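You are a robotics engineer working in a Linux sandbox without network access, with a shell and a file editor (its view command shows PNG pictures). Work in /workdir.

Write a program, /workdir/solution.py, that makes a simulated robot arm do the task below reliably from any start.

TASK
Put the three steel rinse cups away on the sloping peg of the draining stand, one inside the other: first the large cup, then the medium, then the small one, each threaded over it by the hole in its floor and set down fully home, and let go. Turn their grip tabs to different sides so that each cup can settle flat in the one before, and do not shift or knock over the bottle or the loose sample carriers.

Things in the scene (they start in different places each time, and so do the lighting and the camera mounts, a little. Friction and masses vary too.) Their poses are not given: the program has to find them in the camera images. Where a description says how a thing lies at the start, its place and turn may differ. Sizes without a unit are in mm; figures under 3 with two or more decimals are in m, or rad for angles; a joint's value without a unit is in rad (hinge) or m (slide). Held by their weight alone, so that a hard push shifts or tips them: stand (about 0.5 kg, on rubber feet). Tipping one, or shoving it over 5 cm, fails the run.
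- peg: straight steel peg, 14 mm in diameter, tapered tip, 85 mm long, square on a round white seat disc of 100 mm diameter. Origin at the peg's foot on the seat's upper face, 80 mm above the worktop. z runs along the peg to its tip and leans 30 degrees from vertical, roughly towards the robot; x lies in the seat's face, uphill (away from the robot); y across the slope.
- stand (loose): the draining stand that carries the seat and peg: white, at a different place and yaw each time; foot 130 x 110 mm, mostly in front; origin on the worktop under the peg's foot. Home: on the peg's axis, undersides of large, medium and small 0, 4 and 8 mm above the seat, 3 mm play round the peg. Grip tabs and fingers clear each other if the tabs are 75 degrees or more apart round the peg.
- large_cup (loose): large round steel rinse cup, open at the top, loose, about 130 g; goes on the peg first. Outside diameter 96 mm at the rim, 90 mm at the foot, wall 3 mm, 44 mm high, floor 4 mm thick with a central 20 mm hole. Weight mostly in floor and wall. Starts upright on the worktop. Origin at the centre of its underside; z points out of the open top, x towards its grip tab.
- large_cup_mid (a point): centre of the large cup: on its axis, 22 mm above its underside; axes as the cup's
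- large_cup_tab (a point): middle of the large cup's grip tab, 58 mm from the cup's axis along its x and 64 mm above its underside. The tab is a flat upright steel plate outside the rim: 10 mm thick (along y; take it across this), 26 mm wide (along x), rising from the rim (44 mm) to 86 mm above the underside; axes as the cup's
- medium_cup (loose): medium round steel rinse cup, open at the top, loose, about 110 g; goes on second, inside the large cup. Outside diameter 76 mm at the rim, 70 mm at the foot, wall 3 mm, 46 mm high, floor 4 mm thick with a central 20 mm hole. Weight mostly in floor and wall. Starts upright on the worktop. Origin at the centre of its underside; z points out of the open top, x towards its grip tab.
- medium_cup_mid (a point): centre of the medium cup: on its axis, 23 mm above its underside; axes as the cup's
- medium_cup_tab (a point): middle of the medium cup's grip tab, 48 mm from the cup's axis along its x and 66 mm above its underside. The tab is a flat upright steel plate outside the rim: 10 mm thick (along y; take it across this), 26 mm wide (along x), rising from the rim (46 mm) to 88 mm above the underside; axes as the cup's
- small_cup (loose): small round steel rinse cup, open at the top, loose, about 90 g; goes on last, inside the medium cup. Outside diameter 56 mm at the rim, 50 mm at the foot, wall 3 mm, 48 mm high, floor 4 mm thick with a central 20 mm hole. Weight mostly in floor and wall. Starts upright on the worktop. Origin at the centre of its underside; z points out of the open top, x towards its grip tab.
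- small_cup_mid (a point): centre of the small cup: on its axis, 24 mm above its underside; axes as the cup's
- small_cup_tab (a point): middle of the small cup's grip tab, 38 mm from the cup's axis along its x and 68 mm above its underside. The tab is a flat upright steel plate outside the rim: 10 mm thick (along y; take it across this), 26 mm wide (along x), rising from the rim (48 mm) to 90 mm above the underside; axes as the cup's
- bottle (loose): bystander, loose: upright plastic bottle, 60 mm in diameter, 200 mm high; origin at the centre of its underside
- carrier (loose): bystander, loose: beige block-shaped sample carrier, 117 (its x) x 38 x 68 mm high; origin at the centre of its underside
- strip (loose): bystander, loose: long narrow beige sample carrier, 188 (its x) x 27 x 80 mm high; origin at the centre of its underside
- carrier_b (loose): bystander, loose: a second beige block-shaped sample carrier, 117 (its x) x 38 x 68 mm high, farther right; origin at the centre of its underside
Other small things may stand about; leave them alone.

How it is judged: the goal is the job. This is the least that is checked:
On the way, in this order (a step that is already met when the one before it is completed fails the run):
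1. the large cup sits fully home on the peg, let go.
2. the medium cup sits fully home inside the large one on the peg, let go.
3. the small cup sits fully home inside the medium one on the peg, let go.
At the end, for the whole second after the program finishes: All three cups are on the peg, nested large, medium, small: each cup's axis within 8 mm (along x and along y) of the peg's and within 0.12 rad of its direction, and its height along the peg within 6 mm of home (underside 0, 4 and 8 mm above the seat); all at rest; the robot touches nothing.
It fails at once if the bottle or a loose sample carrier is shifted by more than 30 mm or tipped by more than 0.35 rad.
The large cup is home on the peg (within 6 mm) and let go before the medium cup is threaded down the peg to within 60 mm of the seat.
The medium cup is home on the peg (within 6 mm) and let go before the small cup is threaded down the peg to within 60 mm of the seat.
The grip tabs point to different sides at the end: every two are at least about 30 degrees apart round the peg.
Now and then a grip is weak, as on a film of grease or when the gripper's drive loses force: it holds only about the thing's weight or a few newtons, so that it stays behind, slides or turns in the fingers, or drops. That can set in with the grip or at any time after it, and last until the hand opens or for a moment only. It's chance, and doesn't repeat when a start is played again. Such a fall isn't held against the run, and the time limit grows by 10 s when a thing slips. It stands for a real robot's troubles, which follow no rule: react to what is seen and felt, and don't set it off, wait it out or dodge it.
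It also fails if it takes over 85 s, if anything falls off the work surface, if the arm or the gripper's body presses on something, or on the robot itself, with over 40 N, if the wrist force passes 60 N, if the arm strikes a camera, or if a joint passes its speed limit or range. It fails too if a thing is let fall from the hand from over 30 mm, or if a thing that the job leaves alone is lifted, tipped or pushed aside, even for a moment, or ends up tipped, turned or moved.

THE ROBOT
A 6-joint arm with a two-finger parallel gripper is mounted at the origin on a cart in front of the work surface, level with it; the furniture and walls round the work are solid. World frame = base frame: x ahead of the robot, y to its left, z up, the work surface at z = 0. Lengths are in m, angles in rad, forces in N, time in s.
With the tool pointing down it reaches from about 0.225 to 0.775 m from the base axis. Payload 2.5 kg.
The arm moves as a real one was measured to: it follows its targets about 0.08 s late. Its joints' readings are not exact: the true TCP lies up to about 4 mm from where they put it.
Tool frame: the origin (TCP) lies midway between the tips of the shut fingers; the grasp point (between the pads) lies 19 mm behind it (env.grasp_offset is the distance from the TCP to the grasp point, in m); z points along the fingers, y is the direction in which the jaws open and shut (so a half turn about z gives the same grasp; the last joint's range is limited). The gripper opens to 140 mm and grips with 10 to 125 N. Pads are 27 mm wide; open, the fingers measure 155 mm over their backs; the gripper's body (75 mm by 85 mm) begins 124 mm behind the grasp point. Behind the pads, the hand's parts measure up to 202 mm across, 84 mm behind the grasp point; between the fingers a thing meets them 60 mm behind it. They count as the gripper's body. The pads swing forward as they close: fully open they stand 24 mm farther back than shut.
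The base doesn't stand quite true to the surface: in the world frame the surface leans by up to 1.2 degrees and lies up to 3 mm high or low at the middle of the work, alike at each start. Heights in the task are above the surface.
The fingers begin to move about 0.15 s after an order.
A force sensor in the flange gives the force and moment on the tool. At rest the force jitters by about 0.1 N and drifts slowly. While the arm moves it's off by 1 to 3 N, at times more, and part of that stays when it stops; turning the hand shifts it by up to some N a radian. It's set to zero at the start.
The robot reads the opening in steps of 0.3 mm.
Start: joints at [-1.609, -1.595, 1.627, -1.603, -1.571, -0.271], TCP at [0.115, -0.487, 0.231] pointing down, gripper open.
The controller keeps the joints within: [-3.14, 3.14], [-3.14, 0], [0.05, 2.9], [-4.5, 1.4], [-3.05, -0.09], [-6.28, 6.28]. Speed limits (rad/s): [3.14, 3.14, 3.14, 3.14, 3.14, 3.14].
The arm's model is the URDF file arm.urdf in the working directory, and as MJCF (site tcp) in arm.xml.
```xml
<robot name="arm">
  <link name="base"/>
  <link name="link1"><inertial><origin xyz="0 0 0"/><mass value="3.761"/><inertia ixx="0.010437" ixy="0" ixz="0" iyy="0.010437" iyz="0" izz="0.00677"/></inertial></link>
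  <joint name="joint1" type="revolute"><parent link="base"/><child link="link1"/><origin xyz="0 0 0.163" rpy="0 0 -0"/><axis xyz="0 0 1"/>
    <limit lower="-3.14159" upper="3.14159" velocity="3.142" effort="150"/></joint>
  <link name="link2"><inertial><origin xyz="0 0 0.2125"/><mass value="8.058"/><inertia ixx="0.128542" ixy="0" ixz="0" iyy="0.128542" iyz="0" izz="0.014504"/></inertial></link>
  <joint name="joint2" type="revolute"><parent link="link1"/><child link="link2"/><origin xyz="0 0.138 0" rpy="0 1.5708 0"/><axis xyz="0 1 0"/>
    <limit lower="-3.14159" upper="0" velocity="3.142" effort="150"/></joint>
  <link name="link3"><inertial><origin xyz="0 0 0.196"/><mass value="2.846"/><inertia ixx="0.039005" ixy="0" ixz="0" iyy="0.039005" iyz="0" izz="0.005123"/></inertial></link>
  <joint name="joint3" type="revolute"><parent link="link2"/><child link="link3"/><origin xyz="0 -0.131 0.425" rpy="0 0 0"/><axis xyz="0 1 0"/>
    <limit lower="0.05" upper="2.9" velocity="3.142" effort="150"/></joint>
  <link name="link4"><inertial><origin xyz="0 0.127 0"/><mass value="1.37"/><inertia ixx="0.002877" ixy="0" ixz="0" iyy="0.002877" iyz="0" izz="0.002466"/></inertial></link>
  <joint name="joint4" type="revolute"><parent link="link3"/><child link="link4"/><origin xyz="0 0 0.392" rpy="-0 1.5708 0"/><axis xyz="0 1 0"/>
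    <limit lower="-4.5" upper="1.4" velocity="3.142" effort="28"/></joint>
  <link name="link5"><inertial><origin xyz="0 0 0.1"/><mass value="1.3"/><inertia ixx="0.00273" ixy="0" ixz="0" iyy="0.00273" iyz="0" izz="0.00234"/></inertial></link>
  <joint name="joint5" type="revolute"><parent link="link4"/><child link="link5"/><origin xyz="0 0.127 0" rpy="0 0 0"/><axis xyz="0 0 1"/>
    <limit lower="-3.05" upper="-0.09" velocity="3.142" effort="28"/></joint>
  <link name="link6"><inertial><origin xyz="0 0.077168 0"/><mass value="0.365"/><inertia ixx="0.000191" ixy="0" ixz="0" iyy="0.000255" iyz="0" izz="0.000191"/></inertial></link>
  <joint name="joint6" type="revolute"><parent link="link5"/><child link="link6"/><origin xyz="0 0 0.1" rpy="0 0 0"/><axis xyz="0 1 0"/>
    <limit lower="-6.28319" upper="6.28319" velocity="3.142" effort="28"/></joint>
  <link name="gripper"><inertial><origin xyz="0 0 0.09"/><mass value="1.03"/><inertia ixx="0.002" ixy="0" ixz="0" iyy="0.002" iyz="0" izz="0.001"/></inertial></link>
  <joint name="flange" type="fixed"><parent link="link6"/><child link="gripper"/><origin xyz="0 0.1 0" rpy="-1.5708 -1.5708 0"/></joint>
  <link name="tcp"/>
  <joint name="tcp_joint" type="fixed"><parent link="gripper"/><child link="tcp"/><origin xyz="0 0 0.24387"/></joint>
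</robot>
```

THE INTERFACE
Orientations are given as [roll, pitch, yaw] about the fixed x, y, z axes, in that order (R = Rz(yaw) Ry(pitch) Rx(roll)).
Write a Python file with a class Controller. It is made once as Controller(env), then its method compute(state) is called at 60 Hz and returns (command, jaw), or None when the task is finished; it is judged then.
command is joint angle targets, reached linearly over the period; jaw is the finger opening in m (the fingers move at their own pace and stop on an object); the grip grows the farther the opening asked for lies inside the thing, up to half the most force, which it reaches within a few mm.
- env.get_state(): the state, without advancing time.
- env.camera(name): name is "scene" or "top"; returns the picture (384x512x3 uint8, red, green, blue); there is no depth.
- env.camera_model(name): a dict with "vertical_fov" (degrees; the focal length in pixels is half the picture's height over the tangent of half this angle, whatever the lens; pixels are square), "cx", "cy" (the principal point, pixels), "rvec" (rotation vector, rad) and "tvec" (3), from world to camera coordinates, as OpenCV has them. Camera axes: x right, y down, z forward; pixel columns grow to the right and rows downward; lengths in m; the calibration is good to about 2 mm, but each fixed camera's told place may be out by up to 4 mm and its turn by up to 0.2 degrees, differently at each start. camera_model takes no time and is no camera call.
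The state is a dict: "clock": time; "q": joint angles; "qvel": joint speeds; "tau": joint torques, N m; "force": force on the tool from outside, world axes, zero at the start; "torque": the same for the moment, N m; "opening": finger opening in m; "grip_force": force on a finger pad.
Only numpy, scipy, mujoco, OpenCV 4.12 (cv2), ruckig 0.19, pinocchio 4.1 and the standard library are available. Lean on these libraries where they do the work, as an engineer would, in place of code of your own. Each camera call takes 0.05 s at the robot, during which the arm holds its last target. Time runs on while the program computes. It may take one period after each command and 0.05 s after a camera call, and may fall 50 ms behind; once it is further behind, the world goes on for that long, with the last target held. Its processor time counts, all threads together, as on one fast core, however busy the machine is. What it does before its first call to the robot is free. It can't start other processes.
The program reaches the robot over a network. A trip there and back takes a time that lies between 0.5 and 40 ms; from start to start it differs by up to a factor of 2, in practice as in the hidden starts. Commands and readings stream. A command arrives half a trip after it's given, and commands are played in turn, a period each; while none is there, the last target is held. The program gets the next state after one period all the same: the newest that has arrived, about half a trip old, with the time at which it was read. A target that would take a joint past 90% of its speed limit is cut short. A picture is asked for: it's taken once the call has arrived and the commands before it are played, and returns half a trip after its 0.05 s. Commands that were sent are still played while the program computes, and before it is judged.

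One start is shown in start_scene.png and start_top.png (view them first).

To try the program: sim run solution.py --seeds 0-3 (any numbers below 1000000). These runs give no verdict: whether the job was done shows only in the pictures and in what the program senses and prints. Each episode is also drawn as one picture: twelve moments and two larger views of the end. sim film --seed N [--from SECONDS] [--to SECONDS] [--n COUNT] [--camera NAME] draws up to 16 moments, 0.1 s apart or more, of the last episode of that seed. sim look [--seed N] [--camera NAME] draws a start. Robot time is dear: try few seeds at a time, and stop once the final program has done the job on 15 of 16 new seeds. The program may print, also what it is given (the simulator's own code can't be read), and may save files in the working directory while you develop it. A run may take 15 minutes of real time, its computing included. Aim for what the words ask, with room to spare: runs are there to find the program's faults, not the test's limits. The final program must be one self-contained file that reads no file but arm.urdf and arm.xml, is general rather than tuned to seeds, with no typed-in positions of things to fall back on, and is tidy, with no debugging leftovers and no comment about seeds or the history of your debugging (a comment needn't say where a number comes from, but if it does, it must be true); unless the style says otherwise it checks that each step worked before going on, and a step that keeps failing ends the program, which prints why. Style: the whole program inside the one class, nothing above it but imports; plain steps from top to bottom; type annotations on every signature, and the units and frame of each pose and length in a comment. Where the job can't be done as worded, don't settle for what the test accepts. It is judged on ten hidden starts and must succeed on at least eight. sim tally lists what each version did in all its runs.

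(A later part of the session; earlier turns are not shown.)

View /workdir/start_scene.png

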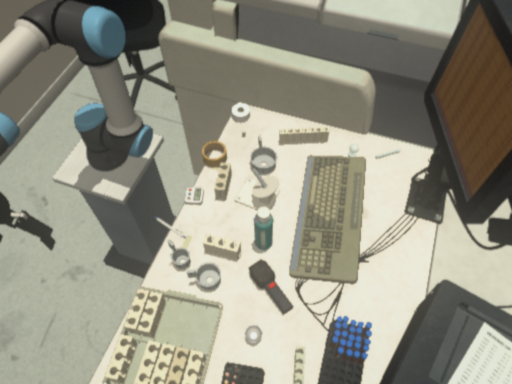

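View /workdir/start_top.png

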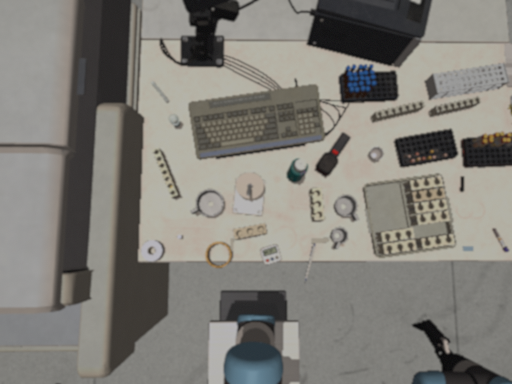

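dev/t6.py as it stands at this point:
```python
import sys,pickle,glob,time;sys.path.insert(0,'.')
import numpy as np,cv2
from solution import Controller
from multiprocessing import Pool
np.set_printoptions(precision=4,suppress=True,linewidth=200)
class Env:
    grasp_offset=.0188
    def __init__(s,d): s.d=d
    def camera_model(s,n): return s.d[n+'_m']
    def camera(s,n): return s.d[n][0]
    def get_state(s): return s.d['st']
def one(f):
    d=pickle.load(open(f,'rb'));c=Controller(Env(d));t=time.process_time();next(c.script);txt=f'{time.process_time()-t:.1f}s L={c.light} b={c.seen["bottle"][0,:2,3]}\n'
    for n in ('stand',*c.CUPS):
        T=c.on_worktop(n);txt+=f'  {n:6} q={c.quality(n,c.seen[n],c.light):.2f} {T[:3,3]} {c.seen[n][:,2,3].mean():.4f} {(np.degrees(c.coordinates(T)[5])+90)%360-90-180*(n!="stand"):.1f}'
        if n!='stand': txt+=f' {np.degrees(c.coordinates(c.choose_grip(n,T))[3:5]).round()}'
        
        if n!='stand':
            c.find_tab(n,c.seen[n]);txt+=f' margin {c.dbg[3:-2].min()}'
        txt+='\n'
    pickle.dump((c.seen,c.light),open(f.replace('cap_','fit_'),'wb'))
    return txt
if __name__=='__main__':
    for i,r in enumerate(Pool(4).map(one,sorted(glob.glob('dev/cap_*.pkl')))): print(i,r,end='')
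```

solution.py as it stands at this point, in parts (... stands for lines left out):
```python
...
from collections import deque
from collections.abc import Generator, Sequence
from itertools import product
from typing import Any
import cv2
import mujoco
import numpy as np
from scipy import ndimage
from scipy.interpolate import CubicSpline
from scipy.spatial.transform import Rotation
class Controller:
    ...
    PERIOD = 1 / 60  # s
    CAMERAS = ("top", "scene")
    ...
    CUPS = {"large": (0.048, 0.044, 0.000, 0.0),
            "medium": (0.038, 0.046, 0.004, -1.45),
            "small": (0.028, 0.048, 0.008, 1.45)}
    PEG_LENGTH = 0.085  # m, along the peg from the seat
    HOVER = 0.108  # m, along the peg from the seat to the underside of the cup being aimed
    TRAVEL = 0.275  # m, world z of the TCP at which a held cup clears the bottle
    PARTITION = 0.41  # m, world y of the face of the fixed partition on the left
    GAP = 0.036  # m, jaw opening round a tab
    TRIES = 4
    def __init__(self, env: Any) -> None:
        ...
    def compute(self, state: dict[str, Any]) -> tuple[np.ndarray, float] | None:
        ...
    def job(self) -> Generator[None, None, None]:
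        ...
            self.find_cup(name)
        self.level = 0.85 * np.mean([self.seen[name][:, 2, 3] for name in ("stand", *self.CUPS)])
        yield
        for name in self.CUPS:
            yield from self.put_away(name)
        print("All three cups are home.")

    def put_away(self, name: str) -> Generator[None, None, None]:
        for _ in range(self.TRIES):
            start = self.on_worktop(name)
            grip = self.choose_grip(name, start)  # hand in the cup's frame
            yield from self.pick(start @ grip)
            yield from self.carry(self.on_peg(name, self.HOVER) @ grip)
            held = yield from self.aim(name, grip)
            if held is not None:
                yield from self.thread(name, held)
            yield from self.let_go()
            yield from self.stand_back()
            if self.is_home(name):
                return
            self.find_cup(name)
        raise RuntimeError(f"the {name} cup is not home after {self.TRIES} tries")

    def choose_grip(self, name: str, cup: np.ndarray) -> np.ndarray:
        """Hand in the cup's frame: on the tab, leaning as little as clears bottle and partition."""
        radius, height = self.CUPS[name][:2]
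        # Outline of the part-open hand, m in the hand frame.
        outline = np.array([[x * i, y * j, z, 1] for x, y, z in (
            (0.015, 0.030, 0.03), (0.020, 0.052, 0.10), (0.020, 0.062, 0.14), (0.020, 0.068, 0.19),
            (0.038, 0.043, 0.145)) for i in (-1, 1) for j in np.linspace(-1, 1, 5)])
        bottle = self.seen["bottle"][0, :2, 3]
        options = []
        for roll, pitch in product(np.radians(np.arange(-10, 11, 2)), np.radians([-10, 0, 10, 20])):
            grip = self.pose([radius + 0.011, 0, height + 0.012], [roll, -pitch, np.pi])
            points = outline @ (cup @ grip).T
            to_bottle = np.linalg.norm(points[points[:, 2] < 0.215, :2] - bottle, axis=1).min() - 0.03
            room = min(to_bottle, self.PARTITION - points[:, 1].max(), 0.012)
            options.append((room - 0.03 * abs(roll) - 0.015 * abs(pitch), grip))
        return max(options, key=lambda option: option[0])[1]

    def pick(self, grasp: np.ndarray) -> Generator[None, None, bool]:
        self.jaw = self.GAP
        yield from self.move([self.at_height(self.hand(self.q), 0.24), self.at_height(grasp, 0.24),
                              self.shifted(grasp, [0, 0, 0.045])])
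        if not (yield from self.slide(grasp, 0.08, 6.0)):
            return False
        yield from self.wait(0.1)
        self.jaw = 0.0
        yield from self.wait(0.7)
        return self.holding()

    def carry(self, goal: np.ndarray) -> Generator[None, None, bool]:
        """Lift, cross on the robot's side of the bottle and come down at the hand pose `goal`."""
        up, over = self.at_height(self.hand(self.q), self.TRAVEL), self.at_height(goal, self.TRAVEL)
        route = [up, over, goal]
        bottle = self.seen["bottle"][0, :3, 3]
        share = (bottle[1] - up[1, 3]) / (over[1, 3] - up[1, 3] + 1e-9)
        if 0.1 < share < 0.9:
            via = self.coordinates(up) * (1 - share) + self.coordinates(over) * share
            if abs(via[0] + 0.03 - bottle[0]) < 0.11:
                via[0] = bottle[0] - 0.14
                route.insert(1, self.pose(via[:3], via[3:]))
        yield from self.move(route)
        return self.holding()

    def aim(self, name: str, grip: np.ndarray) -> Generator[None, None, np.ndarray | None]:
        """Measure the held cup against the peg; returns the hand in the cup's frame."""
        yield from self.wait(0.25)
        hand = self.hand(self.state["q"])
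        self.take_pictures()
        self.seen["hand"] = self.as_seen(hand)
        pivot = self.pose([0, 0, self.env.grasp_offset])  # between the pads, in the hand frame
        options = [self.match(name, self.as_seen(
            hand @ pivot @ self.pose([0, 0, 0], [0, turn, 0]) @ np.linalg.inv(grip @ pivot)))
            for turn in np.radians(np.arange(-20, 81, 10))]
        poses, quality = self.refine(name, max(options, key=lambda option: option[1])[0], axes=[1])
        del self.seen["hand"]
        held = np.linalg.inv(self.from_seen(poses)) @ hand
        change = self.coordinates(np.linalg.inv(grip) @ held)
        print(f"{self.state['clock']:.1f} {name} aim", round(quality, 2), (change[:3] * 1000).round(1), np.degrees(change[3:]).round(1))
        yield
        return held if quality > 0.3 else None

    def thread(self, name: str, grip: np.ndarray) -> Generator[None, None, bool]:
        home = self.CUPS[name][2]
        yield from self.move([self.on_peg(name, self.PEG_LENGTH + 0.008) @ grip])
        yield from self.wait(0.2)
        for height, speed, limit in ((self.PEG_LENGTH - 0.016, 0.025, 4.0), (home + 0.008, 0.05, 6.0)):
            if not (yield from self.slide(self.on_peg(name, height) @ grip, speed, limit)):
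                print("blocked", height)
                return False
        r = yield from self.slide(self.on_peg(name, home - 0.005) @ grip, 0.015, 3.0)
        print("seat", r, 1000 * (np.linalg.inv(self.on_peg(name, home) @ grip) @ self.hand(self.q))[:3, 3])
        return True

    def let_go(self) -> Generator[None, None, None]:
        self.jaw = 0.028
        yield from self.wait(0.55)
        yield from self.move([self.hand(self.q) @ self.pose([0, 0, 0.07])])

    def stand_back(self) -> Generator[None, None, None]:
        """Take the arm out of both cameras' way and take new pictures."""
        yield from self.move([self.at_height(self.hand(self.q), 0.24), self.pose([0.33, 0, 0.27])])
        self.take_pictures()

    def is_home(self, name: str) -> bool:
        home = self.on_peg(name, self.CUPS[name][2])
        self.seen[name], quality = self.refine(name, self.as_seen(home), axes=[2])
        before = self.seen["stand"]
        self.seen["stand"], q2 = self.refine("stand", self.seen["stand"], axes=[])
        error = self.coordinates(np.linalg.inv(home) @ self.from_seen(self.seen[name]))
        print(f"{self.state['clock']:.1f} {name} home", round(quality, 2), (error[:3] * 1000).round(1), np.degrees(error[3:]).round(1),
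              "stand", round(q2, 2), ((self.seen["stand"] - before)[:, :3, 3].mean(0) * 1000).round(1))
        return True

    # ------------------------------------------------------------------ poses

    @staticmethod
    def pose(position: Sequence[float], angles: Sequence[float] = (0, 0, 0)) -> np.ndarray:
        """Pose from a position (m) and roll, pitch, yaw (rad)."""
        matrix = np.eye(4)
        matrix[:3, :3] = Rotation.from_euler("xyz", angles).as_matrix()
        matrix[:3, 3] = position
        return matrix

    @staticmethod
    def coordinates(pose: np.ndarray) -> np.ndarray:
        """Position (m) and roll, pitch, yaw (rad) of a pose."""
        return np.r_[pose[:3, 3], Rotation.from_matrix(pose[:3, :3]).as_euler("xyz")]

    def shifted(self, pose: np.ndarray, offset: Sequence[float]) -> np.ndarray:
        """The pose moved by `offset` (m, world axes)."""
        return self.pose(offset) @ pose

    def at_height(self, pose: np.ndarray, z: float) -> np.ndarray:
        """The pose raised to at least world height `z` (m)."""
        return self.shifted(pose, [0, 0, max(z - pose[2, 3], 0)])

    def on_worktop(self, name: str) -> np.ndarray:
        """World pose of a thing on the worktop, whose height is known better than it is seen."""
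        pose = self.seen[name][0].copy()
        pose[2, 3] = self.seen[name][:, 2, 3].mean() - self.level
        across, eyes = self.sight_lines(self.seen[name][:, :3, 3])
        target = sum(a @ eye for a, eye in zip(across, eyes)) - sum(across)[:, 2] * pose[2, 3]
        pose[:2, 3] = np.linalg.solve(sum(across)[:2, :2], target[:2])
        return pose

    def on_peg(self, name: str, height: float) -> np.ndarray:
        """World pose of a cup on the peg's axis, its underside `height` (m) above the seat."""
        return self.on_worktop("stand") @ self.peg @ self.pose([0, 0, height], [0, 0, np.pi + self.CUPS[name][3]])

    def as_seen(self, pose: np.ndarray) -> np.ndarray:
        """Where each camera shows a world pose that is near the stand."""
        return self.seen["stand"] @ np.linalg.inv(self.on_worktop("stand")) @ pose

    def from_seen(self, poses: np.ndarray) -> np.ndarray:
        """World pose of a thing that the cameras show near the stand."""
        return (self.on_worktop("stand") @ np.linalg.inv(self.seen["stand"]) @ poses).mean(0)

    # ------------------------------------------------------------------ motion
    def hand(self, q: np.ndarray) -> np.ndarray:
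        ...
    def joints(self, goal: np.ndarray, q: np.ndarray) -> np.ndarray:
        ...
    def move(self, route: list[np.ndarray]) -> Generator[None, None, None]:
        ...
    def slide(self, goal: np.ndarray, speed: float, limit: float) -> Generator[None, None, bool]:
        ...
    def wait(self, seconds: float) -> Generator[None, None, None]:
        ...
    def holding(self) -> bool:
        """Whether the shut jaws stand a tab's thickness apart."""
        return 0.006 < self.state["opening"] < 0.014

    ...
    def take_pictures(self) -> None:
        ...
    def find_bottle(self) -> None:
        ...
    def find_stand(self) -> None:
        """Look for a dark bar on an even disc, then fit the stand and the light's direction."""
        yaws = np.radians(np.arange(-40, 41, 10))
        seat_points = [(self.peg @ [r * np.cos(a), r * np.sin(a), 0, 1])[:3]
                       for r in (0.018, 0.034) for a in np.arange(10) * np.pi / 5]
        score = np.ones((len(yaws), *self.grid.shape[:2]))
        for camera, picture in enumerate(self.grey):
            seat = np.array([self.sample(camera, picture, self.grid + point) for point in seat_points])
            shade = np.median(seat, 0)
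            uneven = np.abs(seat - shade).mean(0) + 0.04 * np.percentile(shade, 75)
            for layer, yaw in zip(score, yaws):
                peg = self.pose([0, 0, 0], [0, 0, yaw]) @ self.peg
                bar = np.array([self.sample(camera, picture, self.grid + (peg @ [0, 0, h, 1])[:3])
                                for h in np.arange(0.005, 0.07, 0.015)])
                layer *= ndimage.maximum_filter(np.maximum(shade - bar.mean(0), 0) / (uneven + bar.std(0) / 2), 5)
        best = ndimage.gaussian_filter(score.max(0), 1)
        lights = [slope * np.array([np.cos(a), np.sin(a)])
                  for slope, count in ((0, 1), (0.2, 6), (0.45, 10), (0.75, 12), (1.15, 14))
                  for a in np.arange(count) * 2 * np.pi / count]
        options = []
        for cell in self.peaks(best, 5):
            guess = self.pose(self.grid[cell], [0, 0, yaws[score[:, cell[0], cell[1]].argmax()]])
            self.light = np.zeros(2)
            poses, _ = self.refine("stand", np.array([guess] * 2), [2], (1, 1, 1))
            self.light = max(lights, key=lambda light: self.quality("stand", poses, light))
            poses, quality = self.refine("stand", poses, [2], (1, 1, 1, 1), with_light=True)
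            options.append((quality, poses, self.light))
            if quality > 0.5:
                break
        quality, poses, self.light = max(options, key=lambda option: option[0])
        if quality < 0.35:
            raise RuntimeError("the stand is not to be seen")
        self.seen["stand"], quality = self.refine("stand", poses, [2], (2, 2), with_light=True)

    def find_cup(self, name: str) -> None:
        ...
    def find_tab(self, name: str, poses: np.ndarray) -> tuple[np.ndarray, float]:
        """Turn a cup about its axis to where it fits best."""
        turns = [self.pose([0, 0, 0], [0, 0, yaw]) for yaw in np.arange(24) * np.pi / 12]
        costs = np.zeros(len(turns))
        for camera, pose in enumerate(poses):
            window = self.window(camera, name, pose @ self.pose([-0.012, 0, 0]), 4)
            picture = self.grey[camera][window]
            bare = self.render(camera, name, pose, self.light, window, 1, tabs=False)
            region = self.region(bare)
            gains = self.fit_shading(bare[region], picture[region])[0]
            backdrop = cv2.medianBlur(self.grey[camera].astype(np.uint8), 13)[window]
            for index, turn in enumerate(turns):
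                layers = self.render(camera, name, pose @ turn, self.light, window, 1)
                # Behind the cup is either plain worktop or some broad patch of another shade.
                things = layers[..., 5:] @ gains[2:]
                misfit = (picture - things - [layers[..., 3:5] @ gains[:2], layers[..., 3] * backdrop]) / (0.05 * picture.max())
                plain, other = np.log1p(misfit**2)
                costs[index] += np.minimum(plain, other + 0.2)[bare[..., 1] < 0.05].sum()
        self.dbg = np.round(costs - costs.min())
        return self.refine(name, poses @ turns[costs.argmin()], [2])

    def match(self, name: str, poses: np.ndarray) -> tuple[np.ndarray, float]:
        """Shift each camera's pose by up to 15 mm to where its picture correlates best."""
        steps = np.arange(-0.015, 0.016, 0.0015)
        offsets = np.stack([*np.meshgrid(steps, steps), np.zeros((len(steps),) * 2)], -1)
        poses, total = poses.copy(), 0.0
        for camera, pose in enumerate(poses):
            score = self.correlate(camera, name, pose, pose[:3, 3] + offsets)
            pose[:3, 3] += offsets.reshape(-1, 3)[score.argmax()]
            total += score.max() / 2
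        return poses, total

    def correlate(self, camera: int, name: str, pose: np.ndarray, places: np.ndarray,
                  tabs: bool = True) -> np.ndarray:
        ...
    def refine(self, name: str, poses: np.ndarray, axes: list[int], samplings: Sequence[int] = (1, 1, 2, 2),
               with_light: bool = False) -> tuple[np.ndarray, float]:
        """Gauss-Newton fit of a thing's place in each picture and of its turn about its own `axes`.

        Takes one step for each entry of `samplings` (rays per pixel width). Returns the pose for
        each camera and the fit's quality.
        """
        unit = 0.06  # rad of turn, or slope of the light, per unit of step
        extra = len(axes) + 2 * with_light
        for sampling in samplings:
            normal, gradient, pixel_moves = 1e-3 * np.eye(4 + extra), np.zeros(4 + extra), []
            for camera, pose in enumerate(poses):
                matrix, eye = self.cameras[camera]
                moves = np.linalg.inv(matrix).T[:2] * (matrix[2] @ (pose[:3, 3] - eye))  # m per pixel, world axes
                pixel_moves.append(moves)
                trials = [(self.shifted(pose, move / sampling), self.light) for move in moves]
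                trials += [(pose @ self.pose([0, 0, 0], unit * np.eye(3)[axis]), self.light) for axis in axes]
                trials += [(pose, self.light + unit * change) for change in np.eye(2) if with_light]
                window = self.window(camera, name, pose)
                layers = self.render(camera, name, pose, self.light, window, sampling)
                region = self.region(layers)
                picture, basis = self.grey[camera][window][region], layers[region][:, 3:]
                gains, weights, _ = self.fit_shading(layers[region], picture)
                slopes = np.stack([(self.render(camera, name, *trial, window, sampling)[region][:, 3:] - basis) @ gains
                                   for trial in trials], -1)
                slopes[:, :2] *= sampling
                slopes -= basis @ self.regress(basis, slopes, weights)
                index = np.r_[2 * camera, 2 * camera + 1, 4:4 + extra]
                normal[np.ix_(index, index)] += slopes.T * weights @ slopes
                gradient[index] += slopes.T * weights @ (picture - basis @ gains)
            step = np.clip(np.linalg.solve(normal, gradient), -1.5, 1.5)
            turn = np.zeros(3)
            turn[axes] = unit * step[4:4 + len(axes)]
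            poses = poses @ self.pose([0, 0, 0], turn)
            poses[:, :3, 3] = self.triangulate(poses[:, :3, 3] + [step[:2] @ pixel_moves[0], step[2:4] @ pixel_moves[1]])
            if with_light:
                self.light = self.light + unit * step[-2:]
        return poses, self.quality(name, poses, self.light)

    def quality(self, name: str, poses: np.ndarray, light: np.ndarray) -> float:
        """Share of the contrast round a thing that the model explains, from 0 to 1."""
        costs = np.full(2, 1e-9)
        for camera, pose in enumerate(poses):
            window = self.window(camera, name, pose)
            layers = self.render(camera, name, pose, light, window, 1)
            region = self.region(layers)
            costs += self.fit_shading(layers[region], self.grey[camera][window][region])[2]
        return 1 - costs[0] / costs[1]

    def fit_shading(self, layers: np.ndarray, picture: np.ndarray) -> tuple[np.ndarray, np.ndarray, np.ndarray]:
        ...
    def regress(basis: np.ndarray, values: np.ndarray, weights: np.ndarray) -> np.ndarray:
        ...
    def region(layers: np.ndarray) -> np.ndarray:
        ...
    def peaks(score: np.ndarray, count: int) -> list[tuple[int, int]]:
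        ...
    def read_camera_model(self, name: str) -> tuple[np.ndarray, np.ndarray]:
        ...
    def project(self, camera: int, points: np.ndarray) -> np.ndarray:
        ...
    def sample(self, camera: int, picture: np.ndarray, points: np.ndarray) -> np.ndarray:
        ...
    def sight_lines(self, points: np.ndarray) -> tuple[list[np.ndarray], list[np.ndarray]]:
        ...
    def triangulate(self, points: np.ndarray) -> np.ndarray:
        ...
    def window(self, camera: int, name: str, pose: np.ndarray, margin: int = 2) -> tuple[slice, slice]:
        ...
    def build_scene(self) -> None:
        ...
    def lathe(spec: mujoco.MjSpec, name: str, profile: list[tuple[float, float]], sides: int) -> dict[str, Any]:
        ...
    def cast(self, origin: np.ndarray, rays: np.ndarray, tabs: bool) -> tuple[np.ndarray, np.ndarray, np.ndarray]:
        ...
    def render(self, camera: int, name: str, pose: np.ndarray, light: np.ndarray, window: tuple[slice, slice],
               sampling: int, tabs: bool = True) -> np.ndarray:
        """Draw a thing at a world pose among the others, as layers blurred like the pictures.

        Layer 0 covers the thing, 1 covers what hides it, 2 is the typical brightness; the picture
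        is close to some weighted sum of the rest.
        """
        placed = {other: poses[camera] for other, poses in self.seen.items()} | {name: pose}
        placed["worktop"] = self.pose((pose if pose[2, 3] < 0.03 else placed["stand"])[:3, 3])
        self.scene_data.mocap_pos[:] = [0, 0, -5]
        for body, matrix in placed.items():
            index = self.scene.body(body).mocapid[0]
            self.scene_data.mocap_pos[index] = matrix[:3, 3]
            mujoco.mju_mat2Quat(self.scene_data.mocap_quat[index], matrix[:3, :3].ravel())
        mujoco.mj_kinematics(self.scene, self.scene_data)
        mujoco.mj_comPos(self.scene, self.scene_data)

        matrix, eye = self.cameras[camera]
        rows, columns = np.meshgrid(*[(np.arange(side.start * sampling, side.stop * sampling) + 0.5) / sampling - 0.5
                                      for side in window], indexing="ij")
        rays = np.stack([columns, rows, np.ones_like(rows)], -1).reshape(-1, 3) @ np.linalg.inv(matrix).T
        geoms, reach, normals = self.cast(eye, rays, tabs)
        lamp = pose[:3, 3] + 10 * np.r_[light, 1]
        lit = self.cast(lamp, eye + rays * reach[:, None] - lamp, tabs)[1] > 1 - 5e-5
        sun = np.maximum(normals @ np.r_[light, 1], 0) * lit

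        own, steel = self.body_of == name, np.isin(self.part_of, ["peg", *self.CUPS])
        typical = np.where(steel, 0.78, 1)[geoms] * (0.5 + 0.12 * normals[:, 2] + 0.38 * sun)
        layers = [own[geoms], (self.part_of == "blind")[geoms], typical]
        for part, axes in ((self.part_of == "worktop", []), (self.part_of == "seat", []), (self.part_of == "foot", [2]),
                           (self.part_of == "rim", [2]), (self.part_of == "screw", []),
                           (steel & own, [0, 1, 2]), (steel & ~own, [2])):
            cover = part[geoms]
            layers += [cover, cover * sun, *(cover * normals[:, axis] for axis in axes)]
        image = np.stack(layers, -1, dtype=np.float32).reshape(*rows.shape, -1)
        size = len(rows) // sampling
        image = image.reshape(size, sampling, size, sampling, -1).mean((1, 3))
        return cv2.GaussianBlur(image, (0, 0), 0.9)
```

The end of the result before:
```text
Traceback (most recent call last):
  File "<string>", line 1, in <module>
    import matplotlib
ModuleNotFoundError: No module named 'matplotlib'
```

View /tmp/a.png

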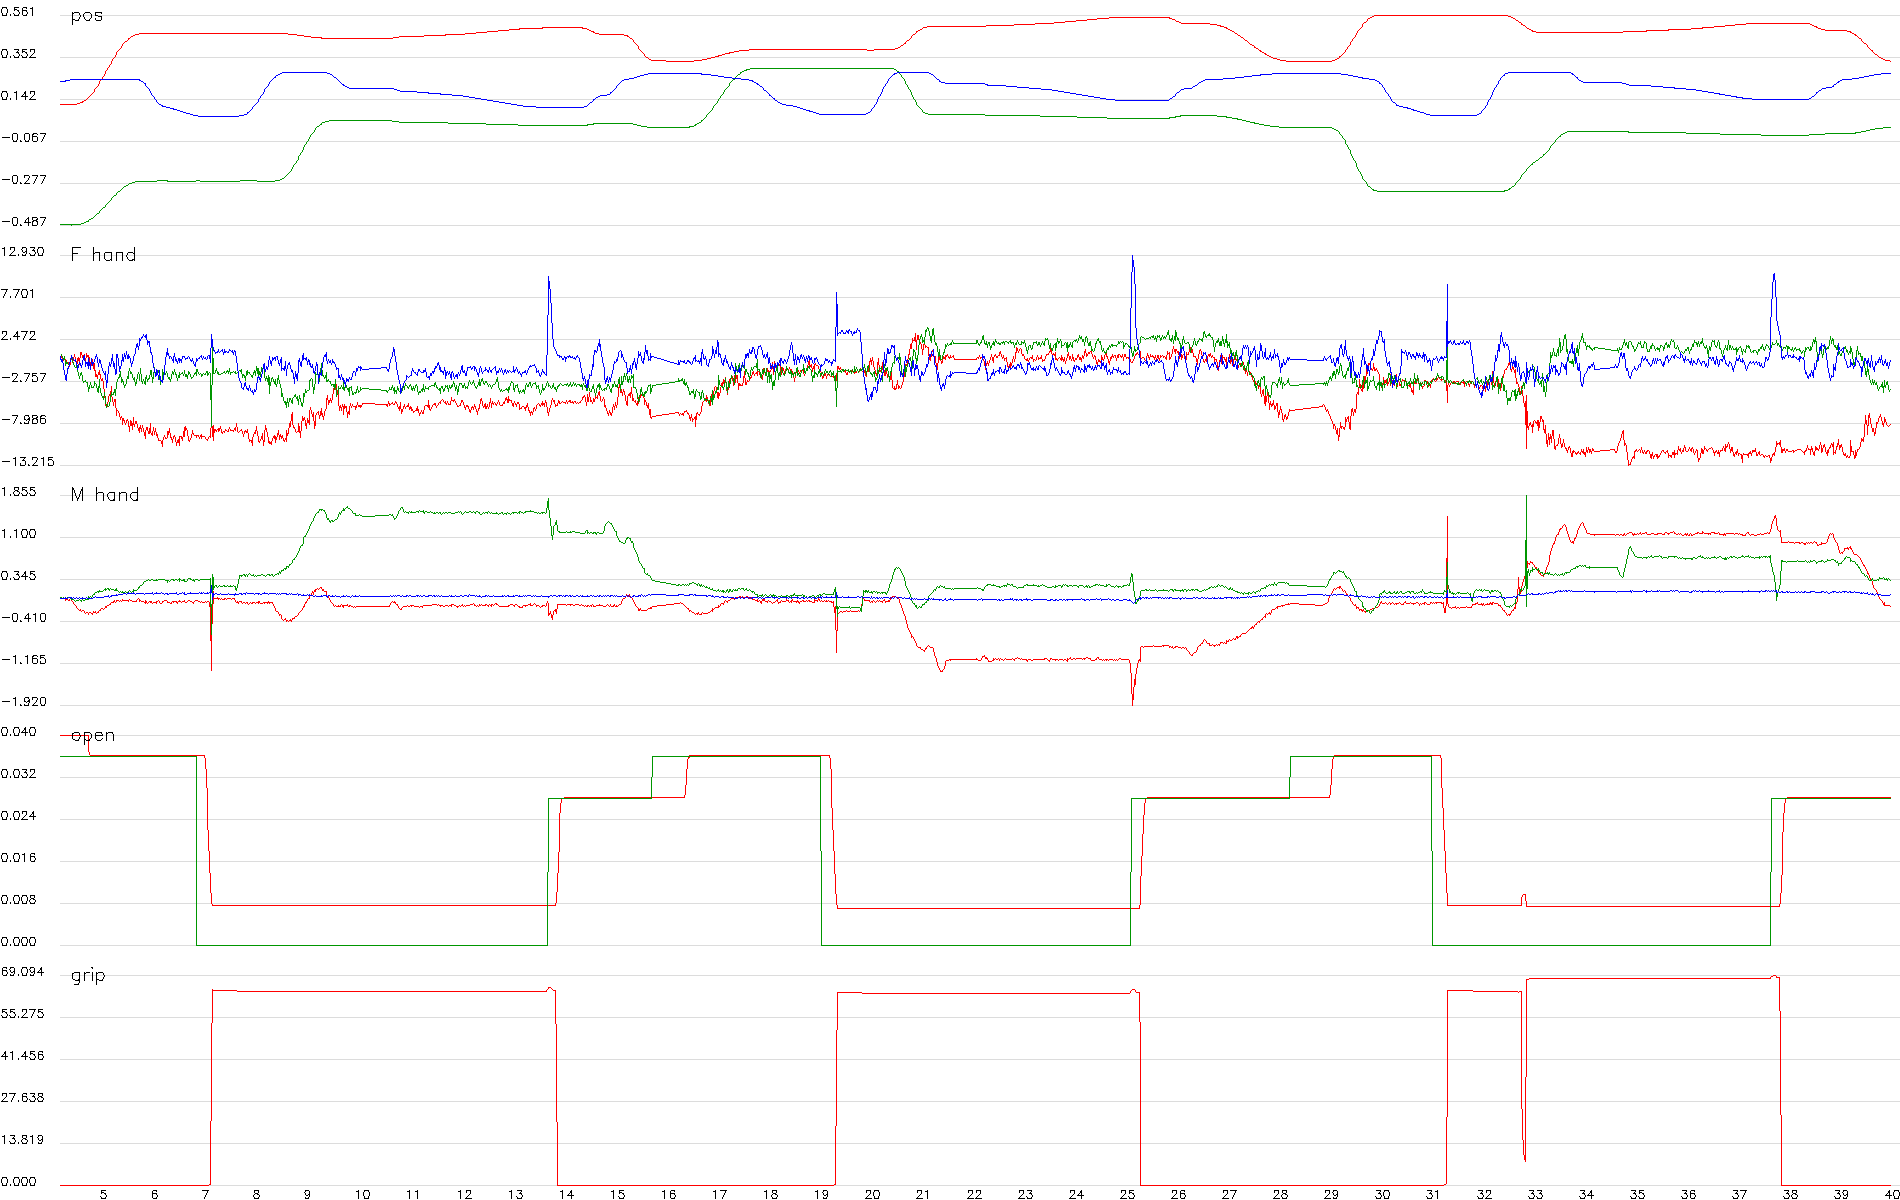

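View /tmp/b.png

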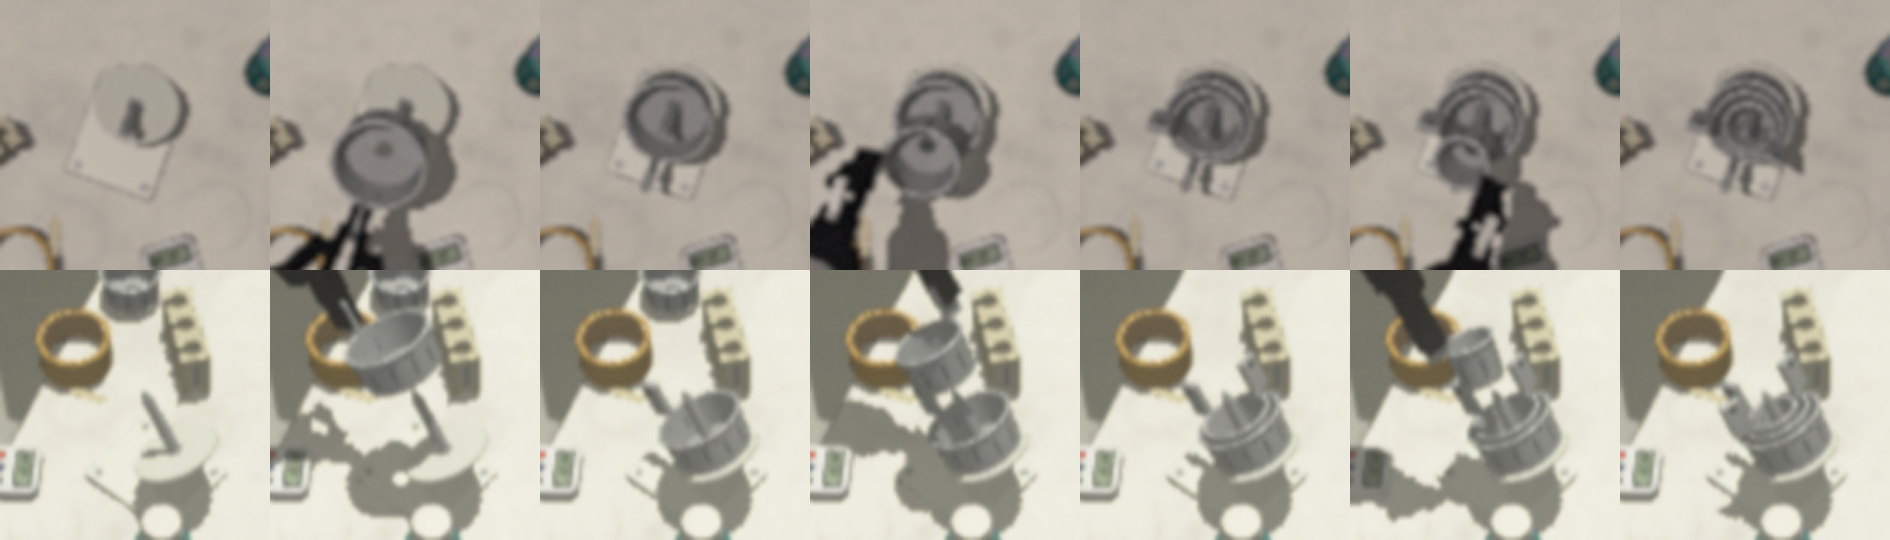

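```bash
cd /workdir; python - <<'E'
s=open('solution.py').read()
a=s.index('    def put_away(');b=s.index('    # ------------------------------------------------------------------ poses')
s=s[:a]+'''    def put_away(self, name: str) -> Generator[None, None, None]:
        for _ in range(self.TRIES):
            start = self.on_worktop(name)
            grip = self.choose_grip(name, start)  # hand in the cup's frame
            if (yield from self.pick(start @ grip)):
                yield from self.deliver(name, start, grip)
            yield from self.let_go()
            yield from self.stand_back()
            if self.is_home(name):
                return
            self.find_cup(name)
        raise RuntimeError(f"the {name} cup is not home after {self.TRIES} tries")

    def choose_grip(self, name: str, cup: np.ndarray) -> np.ndarray:
        """Hand in the cup's frame: on the tab, leaning as little as clears bottle and partition."""
        radius, height = self.CUPS[name][:2]
        options = []
        for roll, pitch in product(np.radians(np.arange(-10, 11, 2)), np.radians([-10, 0, 10])):
            grip = self.pose([radius + 0.010, 0, height + 0.010], [roll, pitch, np.pi])
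            options.append((min(self.room(cup @ grip), 0.012) - 0.03 * abs(roll) - 0.015 * abs(pitch), grip))
        return max(options, key=lambda option: option[0])[1]

    def room(self, hand: np.ndarray) -> float:
        """Gap (m) between the part-open hand at a world pose and the bottle or the partition."""
        outline = np.array([[x * i, y * j, z, 1] for x, y, z in (  # m, hand frame
            (0.015, 0.030, 0.03), (0.020, 0.052, 0.10), (0.020, 0.062, 0.14), (0.020, 0.068, 0.19),
            (0.038, 0.043, 0.145)) for i in (-1, 1) for j in np.linspace(-1, 1, 5)])
        points = outline @ hand.T
        to_bottle = np.linalg.norm(points[:, :2] - self.seen["bottle"][0, :2, 3], axis=1) - 0.03
        return min(to_bottle[points[:, 2] < 0.215].min(initial=1), self.PARTITION - points[:, 1].max())

    def pick(self, grasp: np.ndarray) -> Generator[None, None, bool]:
        """Come down on the tab at the world hand pose `grasp` and grip it; True if the grip is firm."""
        self.jaw = self.GAP
        yield from self.move([self.at_height(self.hand(self.q), 0.24), self.at_height(grasp, 0.24),
                              self.shifted(grasp, [0, 0, 0.045])])
        yield from self.wait(0.2)
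        if not (yield from self.slide(grasp, 0.05, 6.0)):
            print("The fingers met something on the way down.")
            return False
        yield from self.wait(0.1)
        self.jaw = 0.0
        yield from self.wait(0.55)
        if not (self.holding() and self.state["grip_force"] > 30):
            print("The tab is not firmly gripped.", self.state["opening"], self.state["grip_force"])
            return False
        return True

    def deliver(self, name: str, start: np.ndarray, grip: np.ndarray) -> Generator[None, None, None]:
        """Bring the held cup home on the peg, or back to its world pose `start` if that fails."""
        held = grip  # hand in the cup's frame, as last measured
        yield from self.carry(self.on_peg(name, self.HOVER) @ grip)
        nudges = deque([(0, 0), (0, 0), (0.004, 0.004), (-0.004, -0.004), (0.004, -0.004), (-0.004, 0.004)])  # m
        while nudges and self.holding():
            held, quality = yield from self.aim(name, grip)
            slip = self.coordinates(np.linalg.inv(grip) @ held)
            print(f"{self.state['clock']:.1f} {name} aim", round(quality, 2), (slip[:3] * 1000).round(1), np.degrees(slip[3:]).round(1), self.state["grip_force"])
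            if quality < 0.25 or abs(slip[4]) > 0.26 or slip[2] > 0.02 or self.state["grip_force"] < 30:
                print(f"The {name} cup has slipped in the fingers.")
                break
            if (yield from self.thread(name, self.pose([*nudges.popleft(), 0]) @ held)):
                return
            print(f"The {name} cup did not go down the peg.")
            if self.holding() and not (yield from self.slide(self.on_peg(name, self.HOVER) @ held, 0.04, 8.0)):
                return
        if self.holding():
            yield from self.put_back(start, grip, held)
        else:
            print(f"The {name} cup has dropped out of the fingers.")

    def carry(self, goal: np.ndarray) -> Generator[None, None, None]:
        """Lift, cross on the robot's side of the bottle and come down at the world hand pose `goal`."""
        up, over = self.at_height(self.hand(self.q), self.TRAVEL), self.at_height(goal, self.TRAVEL)
        route = [up, over, goal]
        bottle = self.seen["bottle"][0, :3, 3]
        share = (bottle[1] - up[1, 3]) / (over[1, 3] - up[1, 3] + 1e-9)
        if 0.1 < share < 0.9:
            via = self.coordinates(up) * (1 - share) + self.coordinates(over) * share
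            if abs(via[0] + 0.03 - bottle[0]) < 0.11:
                via[0] = bottle[0] - 0.14
                route.insert(1, self.pose(via[:3], via[3:]))
        yield from self.move(route)

    def aim(self, name: str, grip: np.ndarray) -> Generator[None, None, tuple[np.ndarray, float]]:
        """Measure the held cup against the peg: the hand in the cup's frame, and the fit's quality."""
        yield from self.wait(0.25)
        hand = self.hand(self.state["q"])
        self.take_pictures()
        self.seen["hand"] = self.as_seen(hand)
        pivot = self.pose([0, 0, self.env.grasp_offset])  # between the pads, in the hand frame
        options = [self.match(name, self.as_seen(
            hand @ pivot @ self.pose([0, 0, 0], [0, turn, 0]) @ np.linalg.inv(grip @ pivot)))
            for turn in np.radians(np.arange(-20, 81, 10))]
        poses, quality = self.refine(name, max(options, key=lambda option: option[1])[0], [1], (1, 1, 2, 2, 2))
        del self.seen["hand"]
        yield from self.wait(0.1)
        return np.linalg.inv(self.from_seen(poses)) @ hand, quality

    def thread(self, name: str, grip: np.ndarray) -> Generator[None, None, bool]:
        """Lower the cup along the peg by feel; True once it is low enough to be let go."""
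        home = self.CUPS[name][2]
        yield from self.move([self.on_peg(name, self.PEG_LENGTH + 0.007) @ grip])
        yield from self.wait(0.25)
        # Height to reach (m along the peg), speed (m/s) and resistance that stops it (N).
        for height, speed, limit in ((self.PEG_LENGTH - 0.012, 0.02, 4.0), (home + 0.007, 0.045, 5.0),
                                     (home - 0.006, 0.01, 3.0)):
            if not (yield from self.slide(self.on_peg(name, height) @ grip, speed, limit)):
                break
        above = (np.linalg.inv(self.on_peg(name, home) @ grip) @ self.hand(self.q))[2, 3]
        print("seat", round(above * 1000, 1))
        return above < 0.02

    def put_back(self, start: np.ndarray, grip: np.ndarray, held: np.ndarray) -> Generator[None, None, None]:
        """Set a cup down at the world pose `start`; `grip` and `held` are the hand in its frame before and now."""
        turn = self.coordinates(np.linalg.inv(grip) @ held)[4]
        for lean in np.linspace(np.clip(turn, -0.5, 0.2), 0, 4):
            goal = start @ grip @ self.pose([0, 0, 0], [0, lean, 0])
            if self.room(goal) > 0.01:
                break
        yield from self.carry(self.shifted(goal, [0, 0, 0.08]))
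        yield from self.wait(0.2)
        if self.holding():
            yield from self.slide(goal, 0.035, 5.0)

    def let_go(self) -> Generator[None, None, None]:
        self.jaw = max(self.jaw, 0.028)
        yield from self.wait(0.5)
        yield from self.move([self.hand(self.q) @ self.pose([0, 0, 0.07])])

    def stand_back(self) -> Generator[None, None, None]:
        """Take the arm out of both cameras' way and take new pictures."""
        yield from self.move([self.at_height(self.hand(self.q), 0.24), self.pose([0.33, 0, 0.27])])
        self.take_pictures()

    def is_home(self, name: str) -> bool:
        """Whether the pictures show the cup home on the peg; if so, also measure the stand anew."""
        self.seen.pop(name)
        home = self.on_peg(name, self.CUPS[name][2])
        poses, quality = self.refine(name, self.as_seen(home), [2])
        error = self.coordinates(np.linalg.inv(home) @ self.from_seen(poses))
        print(f"{self.state['clock']:.1f} {name} home", round(quality, 2), (error[:3] * 1000).round(1), np.degrees(error[3:]).round(1))
        if quality < 0.25 or np.abs(error[:2]).max() > 0.008 or error[2] > 0.005:
            return False
        self.seen[name] = poses
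        self.seen["stand"], _ = self.refine("stand", self.seen["stand"], [], (2, 2))
        return True

'''+s[b:]
s=s.replace('return 0.006 < self.state["opening"] < 0.014','return 0.004 < self.state["opening"] < 0.014')
s=s.replace("        self.dbg = np.round(costs - costs.min())\n","")
a=s.index('    def quality(');b=s.index('    @staticmethod\n    def regress')
s=s[:a]+'''    def quality(self, name: str, poses: np.ndarray) -> float:
        """Share of the misfit round a thing that goes away when it is drawn there; at most 1."""
        return 1 - self.misfit(name, poses, self.light) / self.misfit(name, poses, self.light, present=False)

    def misfit(self, name: str, poses: np.ndarray, light: np.ndarray, present: bool = True) -> float:
        """How badly the pixels round a thing agree with the scene drawn with it, or without it."""
        total = 1e-9
        for camera, pose in enumerate(poses):
            window = self.window(camera, name, pose)
            layers = self.render(camera, name, pose, light, window, 1)
            region = self.region(layers)
            if not present:
                layers = self.render(camera, name, pose, light, window, 1, present=False)
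            total -= np.log(self.fit_shading(layers[region], self.grey[camera][window][region])[1]).sum() / (region.sum() + 1)
        return total

    def fit_shading(self, layers: np.ndarray, picture: np.ndarray) -> tuple[np.ndarray, np.ndarray]:
        """Brightness of each layer by robust regression, and how well each pixel agrees (0 to 1)."""
        basis, typical = layers[:, 3:], layers[:, 2]
        white = np.percentile(picture / (typical + 0.01), 65) if len(picture) else 1.0
        weights = 1 / (1 + ((picture / white - typical) / 0.2) ** 2) ** 2
        for _ in range(3):
            gains = self.regress(basis, picture, weights)
            weights = 1 / (1 + ((picture - basis @ gains) / (0.05 * white)) ** 2)
        return gains, weights

'''+s[b:]
s=s.replace("gains, weights, _ = self.fit_shading","gains, weights = self.fit_shading").replace("self.quality(name, poses, self.light)","self.quality(name, poses)")
s=s.replace('max(lights, key=lambda light: self.quality("stand", poses, light))','min(lights, key=lambda light: self.misfit("stand", poses, light))')
s=s.replace("sampling: int, tabs: bool = True) -> np.ndarray:","sampling: int, tabs: bool = True, present: bool = True) -> np.ndarray:")
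s=s.replace('''        self.scene_data.mocap_pos[:] = [0, 0, -5]
''','''        if not present:
            del placed[name]
        self.scene_data.mocap_pos[:] = [0, 0, -5]
''')
s=s.replace("Shift each camera's pose by up to 15 mm","Shift each camera's pose by up to 21 mm").replace("np.arange(-0.015, 0.016, 0.0015)","np.arange(-0.021, 0.022, 0.0015)")
open('solution.py','w').write(s)
s=open('dev/t6.py').read()
s=s.replace("c.quality(n,c.seen[n],c.light)","c.quality(n,c.seen[n])").replace("c.find_tab(n,c.seen[n]);txt+=f' margin {c.dbg[3:-2].min()}'","pass")
open('dev/t6.py','w').write(s)
E
cat > dev/t9.py <<'E'
from t6 import *
def load(d,i):
    c=Controller(Env(d));p=d['pics'][i];c.seen=dict(p['seen']);c.light=p['light'];c.level=p['level'];c.state=dict(clock=p['t'],q=p['q'])
    c.colour=[x.astype('f4') for x in p['im']];c.grey=[cv2.cvtColor(x,cv2.COLOR_RGB2GRAY) for x in c.colour];return c
if __name__=='__main__':
  for f in sorted(glob.glob('dev/log_*.pkl')):
    d=pickle.load(open(f,'rb'))
    for i,n,m in ((2,'large','medium'),(4,'medium','small'),(6,'small',None)):
        c=load(d,i);print('+',c.is_home(n))
        if m: print('-',c.is_home(m))
E
export OMP_NUM_THREADS=1; python dev/t9.py;python dev/t6.py | grep -o -E "q=[-0-9.]*|[0-9.]*s L" | paste - - - - -
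```

```text
15.1 large home 0.84 [ 2.8 -2.   0.2] [ 0.   0.  -0.3]
+ True
15.1 medium home -2.0 [  6.1   6.6 -13.3] [0.  0.  1.7]
- False
27.3 medium home 0.58 [ 1.9  2.2 -1.6] [0.  0.  2.9]
+ True
27.3 small home -0.26 [ -1.9 -10.4 -14.3] [0.  0.  9.6]
- False
39.6 small home 0.53 [ 0.6 -2.3  1.1] [0.  0.  1.7]
+ True
15.8 large home 0.79 [ 2.7 -1.1  0.7] [-0.   0.   0.6]
+ True
15.8 medium home -0.13 [-3.9 -8.6  3.9] [ 0.  0. -3.]
- False
28.4 medium home 0.58 [ 0.1 -0.   0.9] [ 0.  0. -2.]
+ True
28.4 small home -1.08 [2.  8.2 1.6] [-0.   0.  -0.5]
- False
40.1 small home 0.6 [2.1 0.  0.9] [-0.   0.  -4.4]
+ True
4.7s L	q=0.86	q=0.83	q=0.84	q=0.73
4.6s L	q=0.88	q=0.84	q=0.81	q=0.87
5.2s L	q=0.86	q=0.87	q=0.63	q=0.86
5.2s L	q=0.83	q=0.81	q=0.76	q=0.82
4.8s L	q=0.79	q=0.81	q=0.81	q=0.79
4.9s L	q=0.85	q=0.84	q=0.86	q=0.82
3.8s L	q=0.76	q=0.86	q=0.81	q=0.75
4.8s L	q=0.80	q=0.83	q=0.81	q=0.79
4.3s L	q=0.89	q=0.83	q=0.81	q=0.85
4.2s L	q=0.89	q=0.67	q=0.85	q=0.70
3.9s L	q=0.84	q=0.85	q=0.77	q=0.79
5.1s L	q=0.74	q=0.79	q=0.79	q=0.70
4.1s L	q=0.85	q=0.85	q=0.79	q=0.77
3.9s L	q=0.85	q=0.82	q=0.84	q=0.72
4.1s L	q=0.75	q=0.81	q=0.75	q=0.75
7.0s L	q=0.77	q=0.81	q=0.80	q=0.79
```

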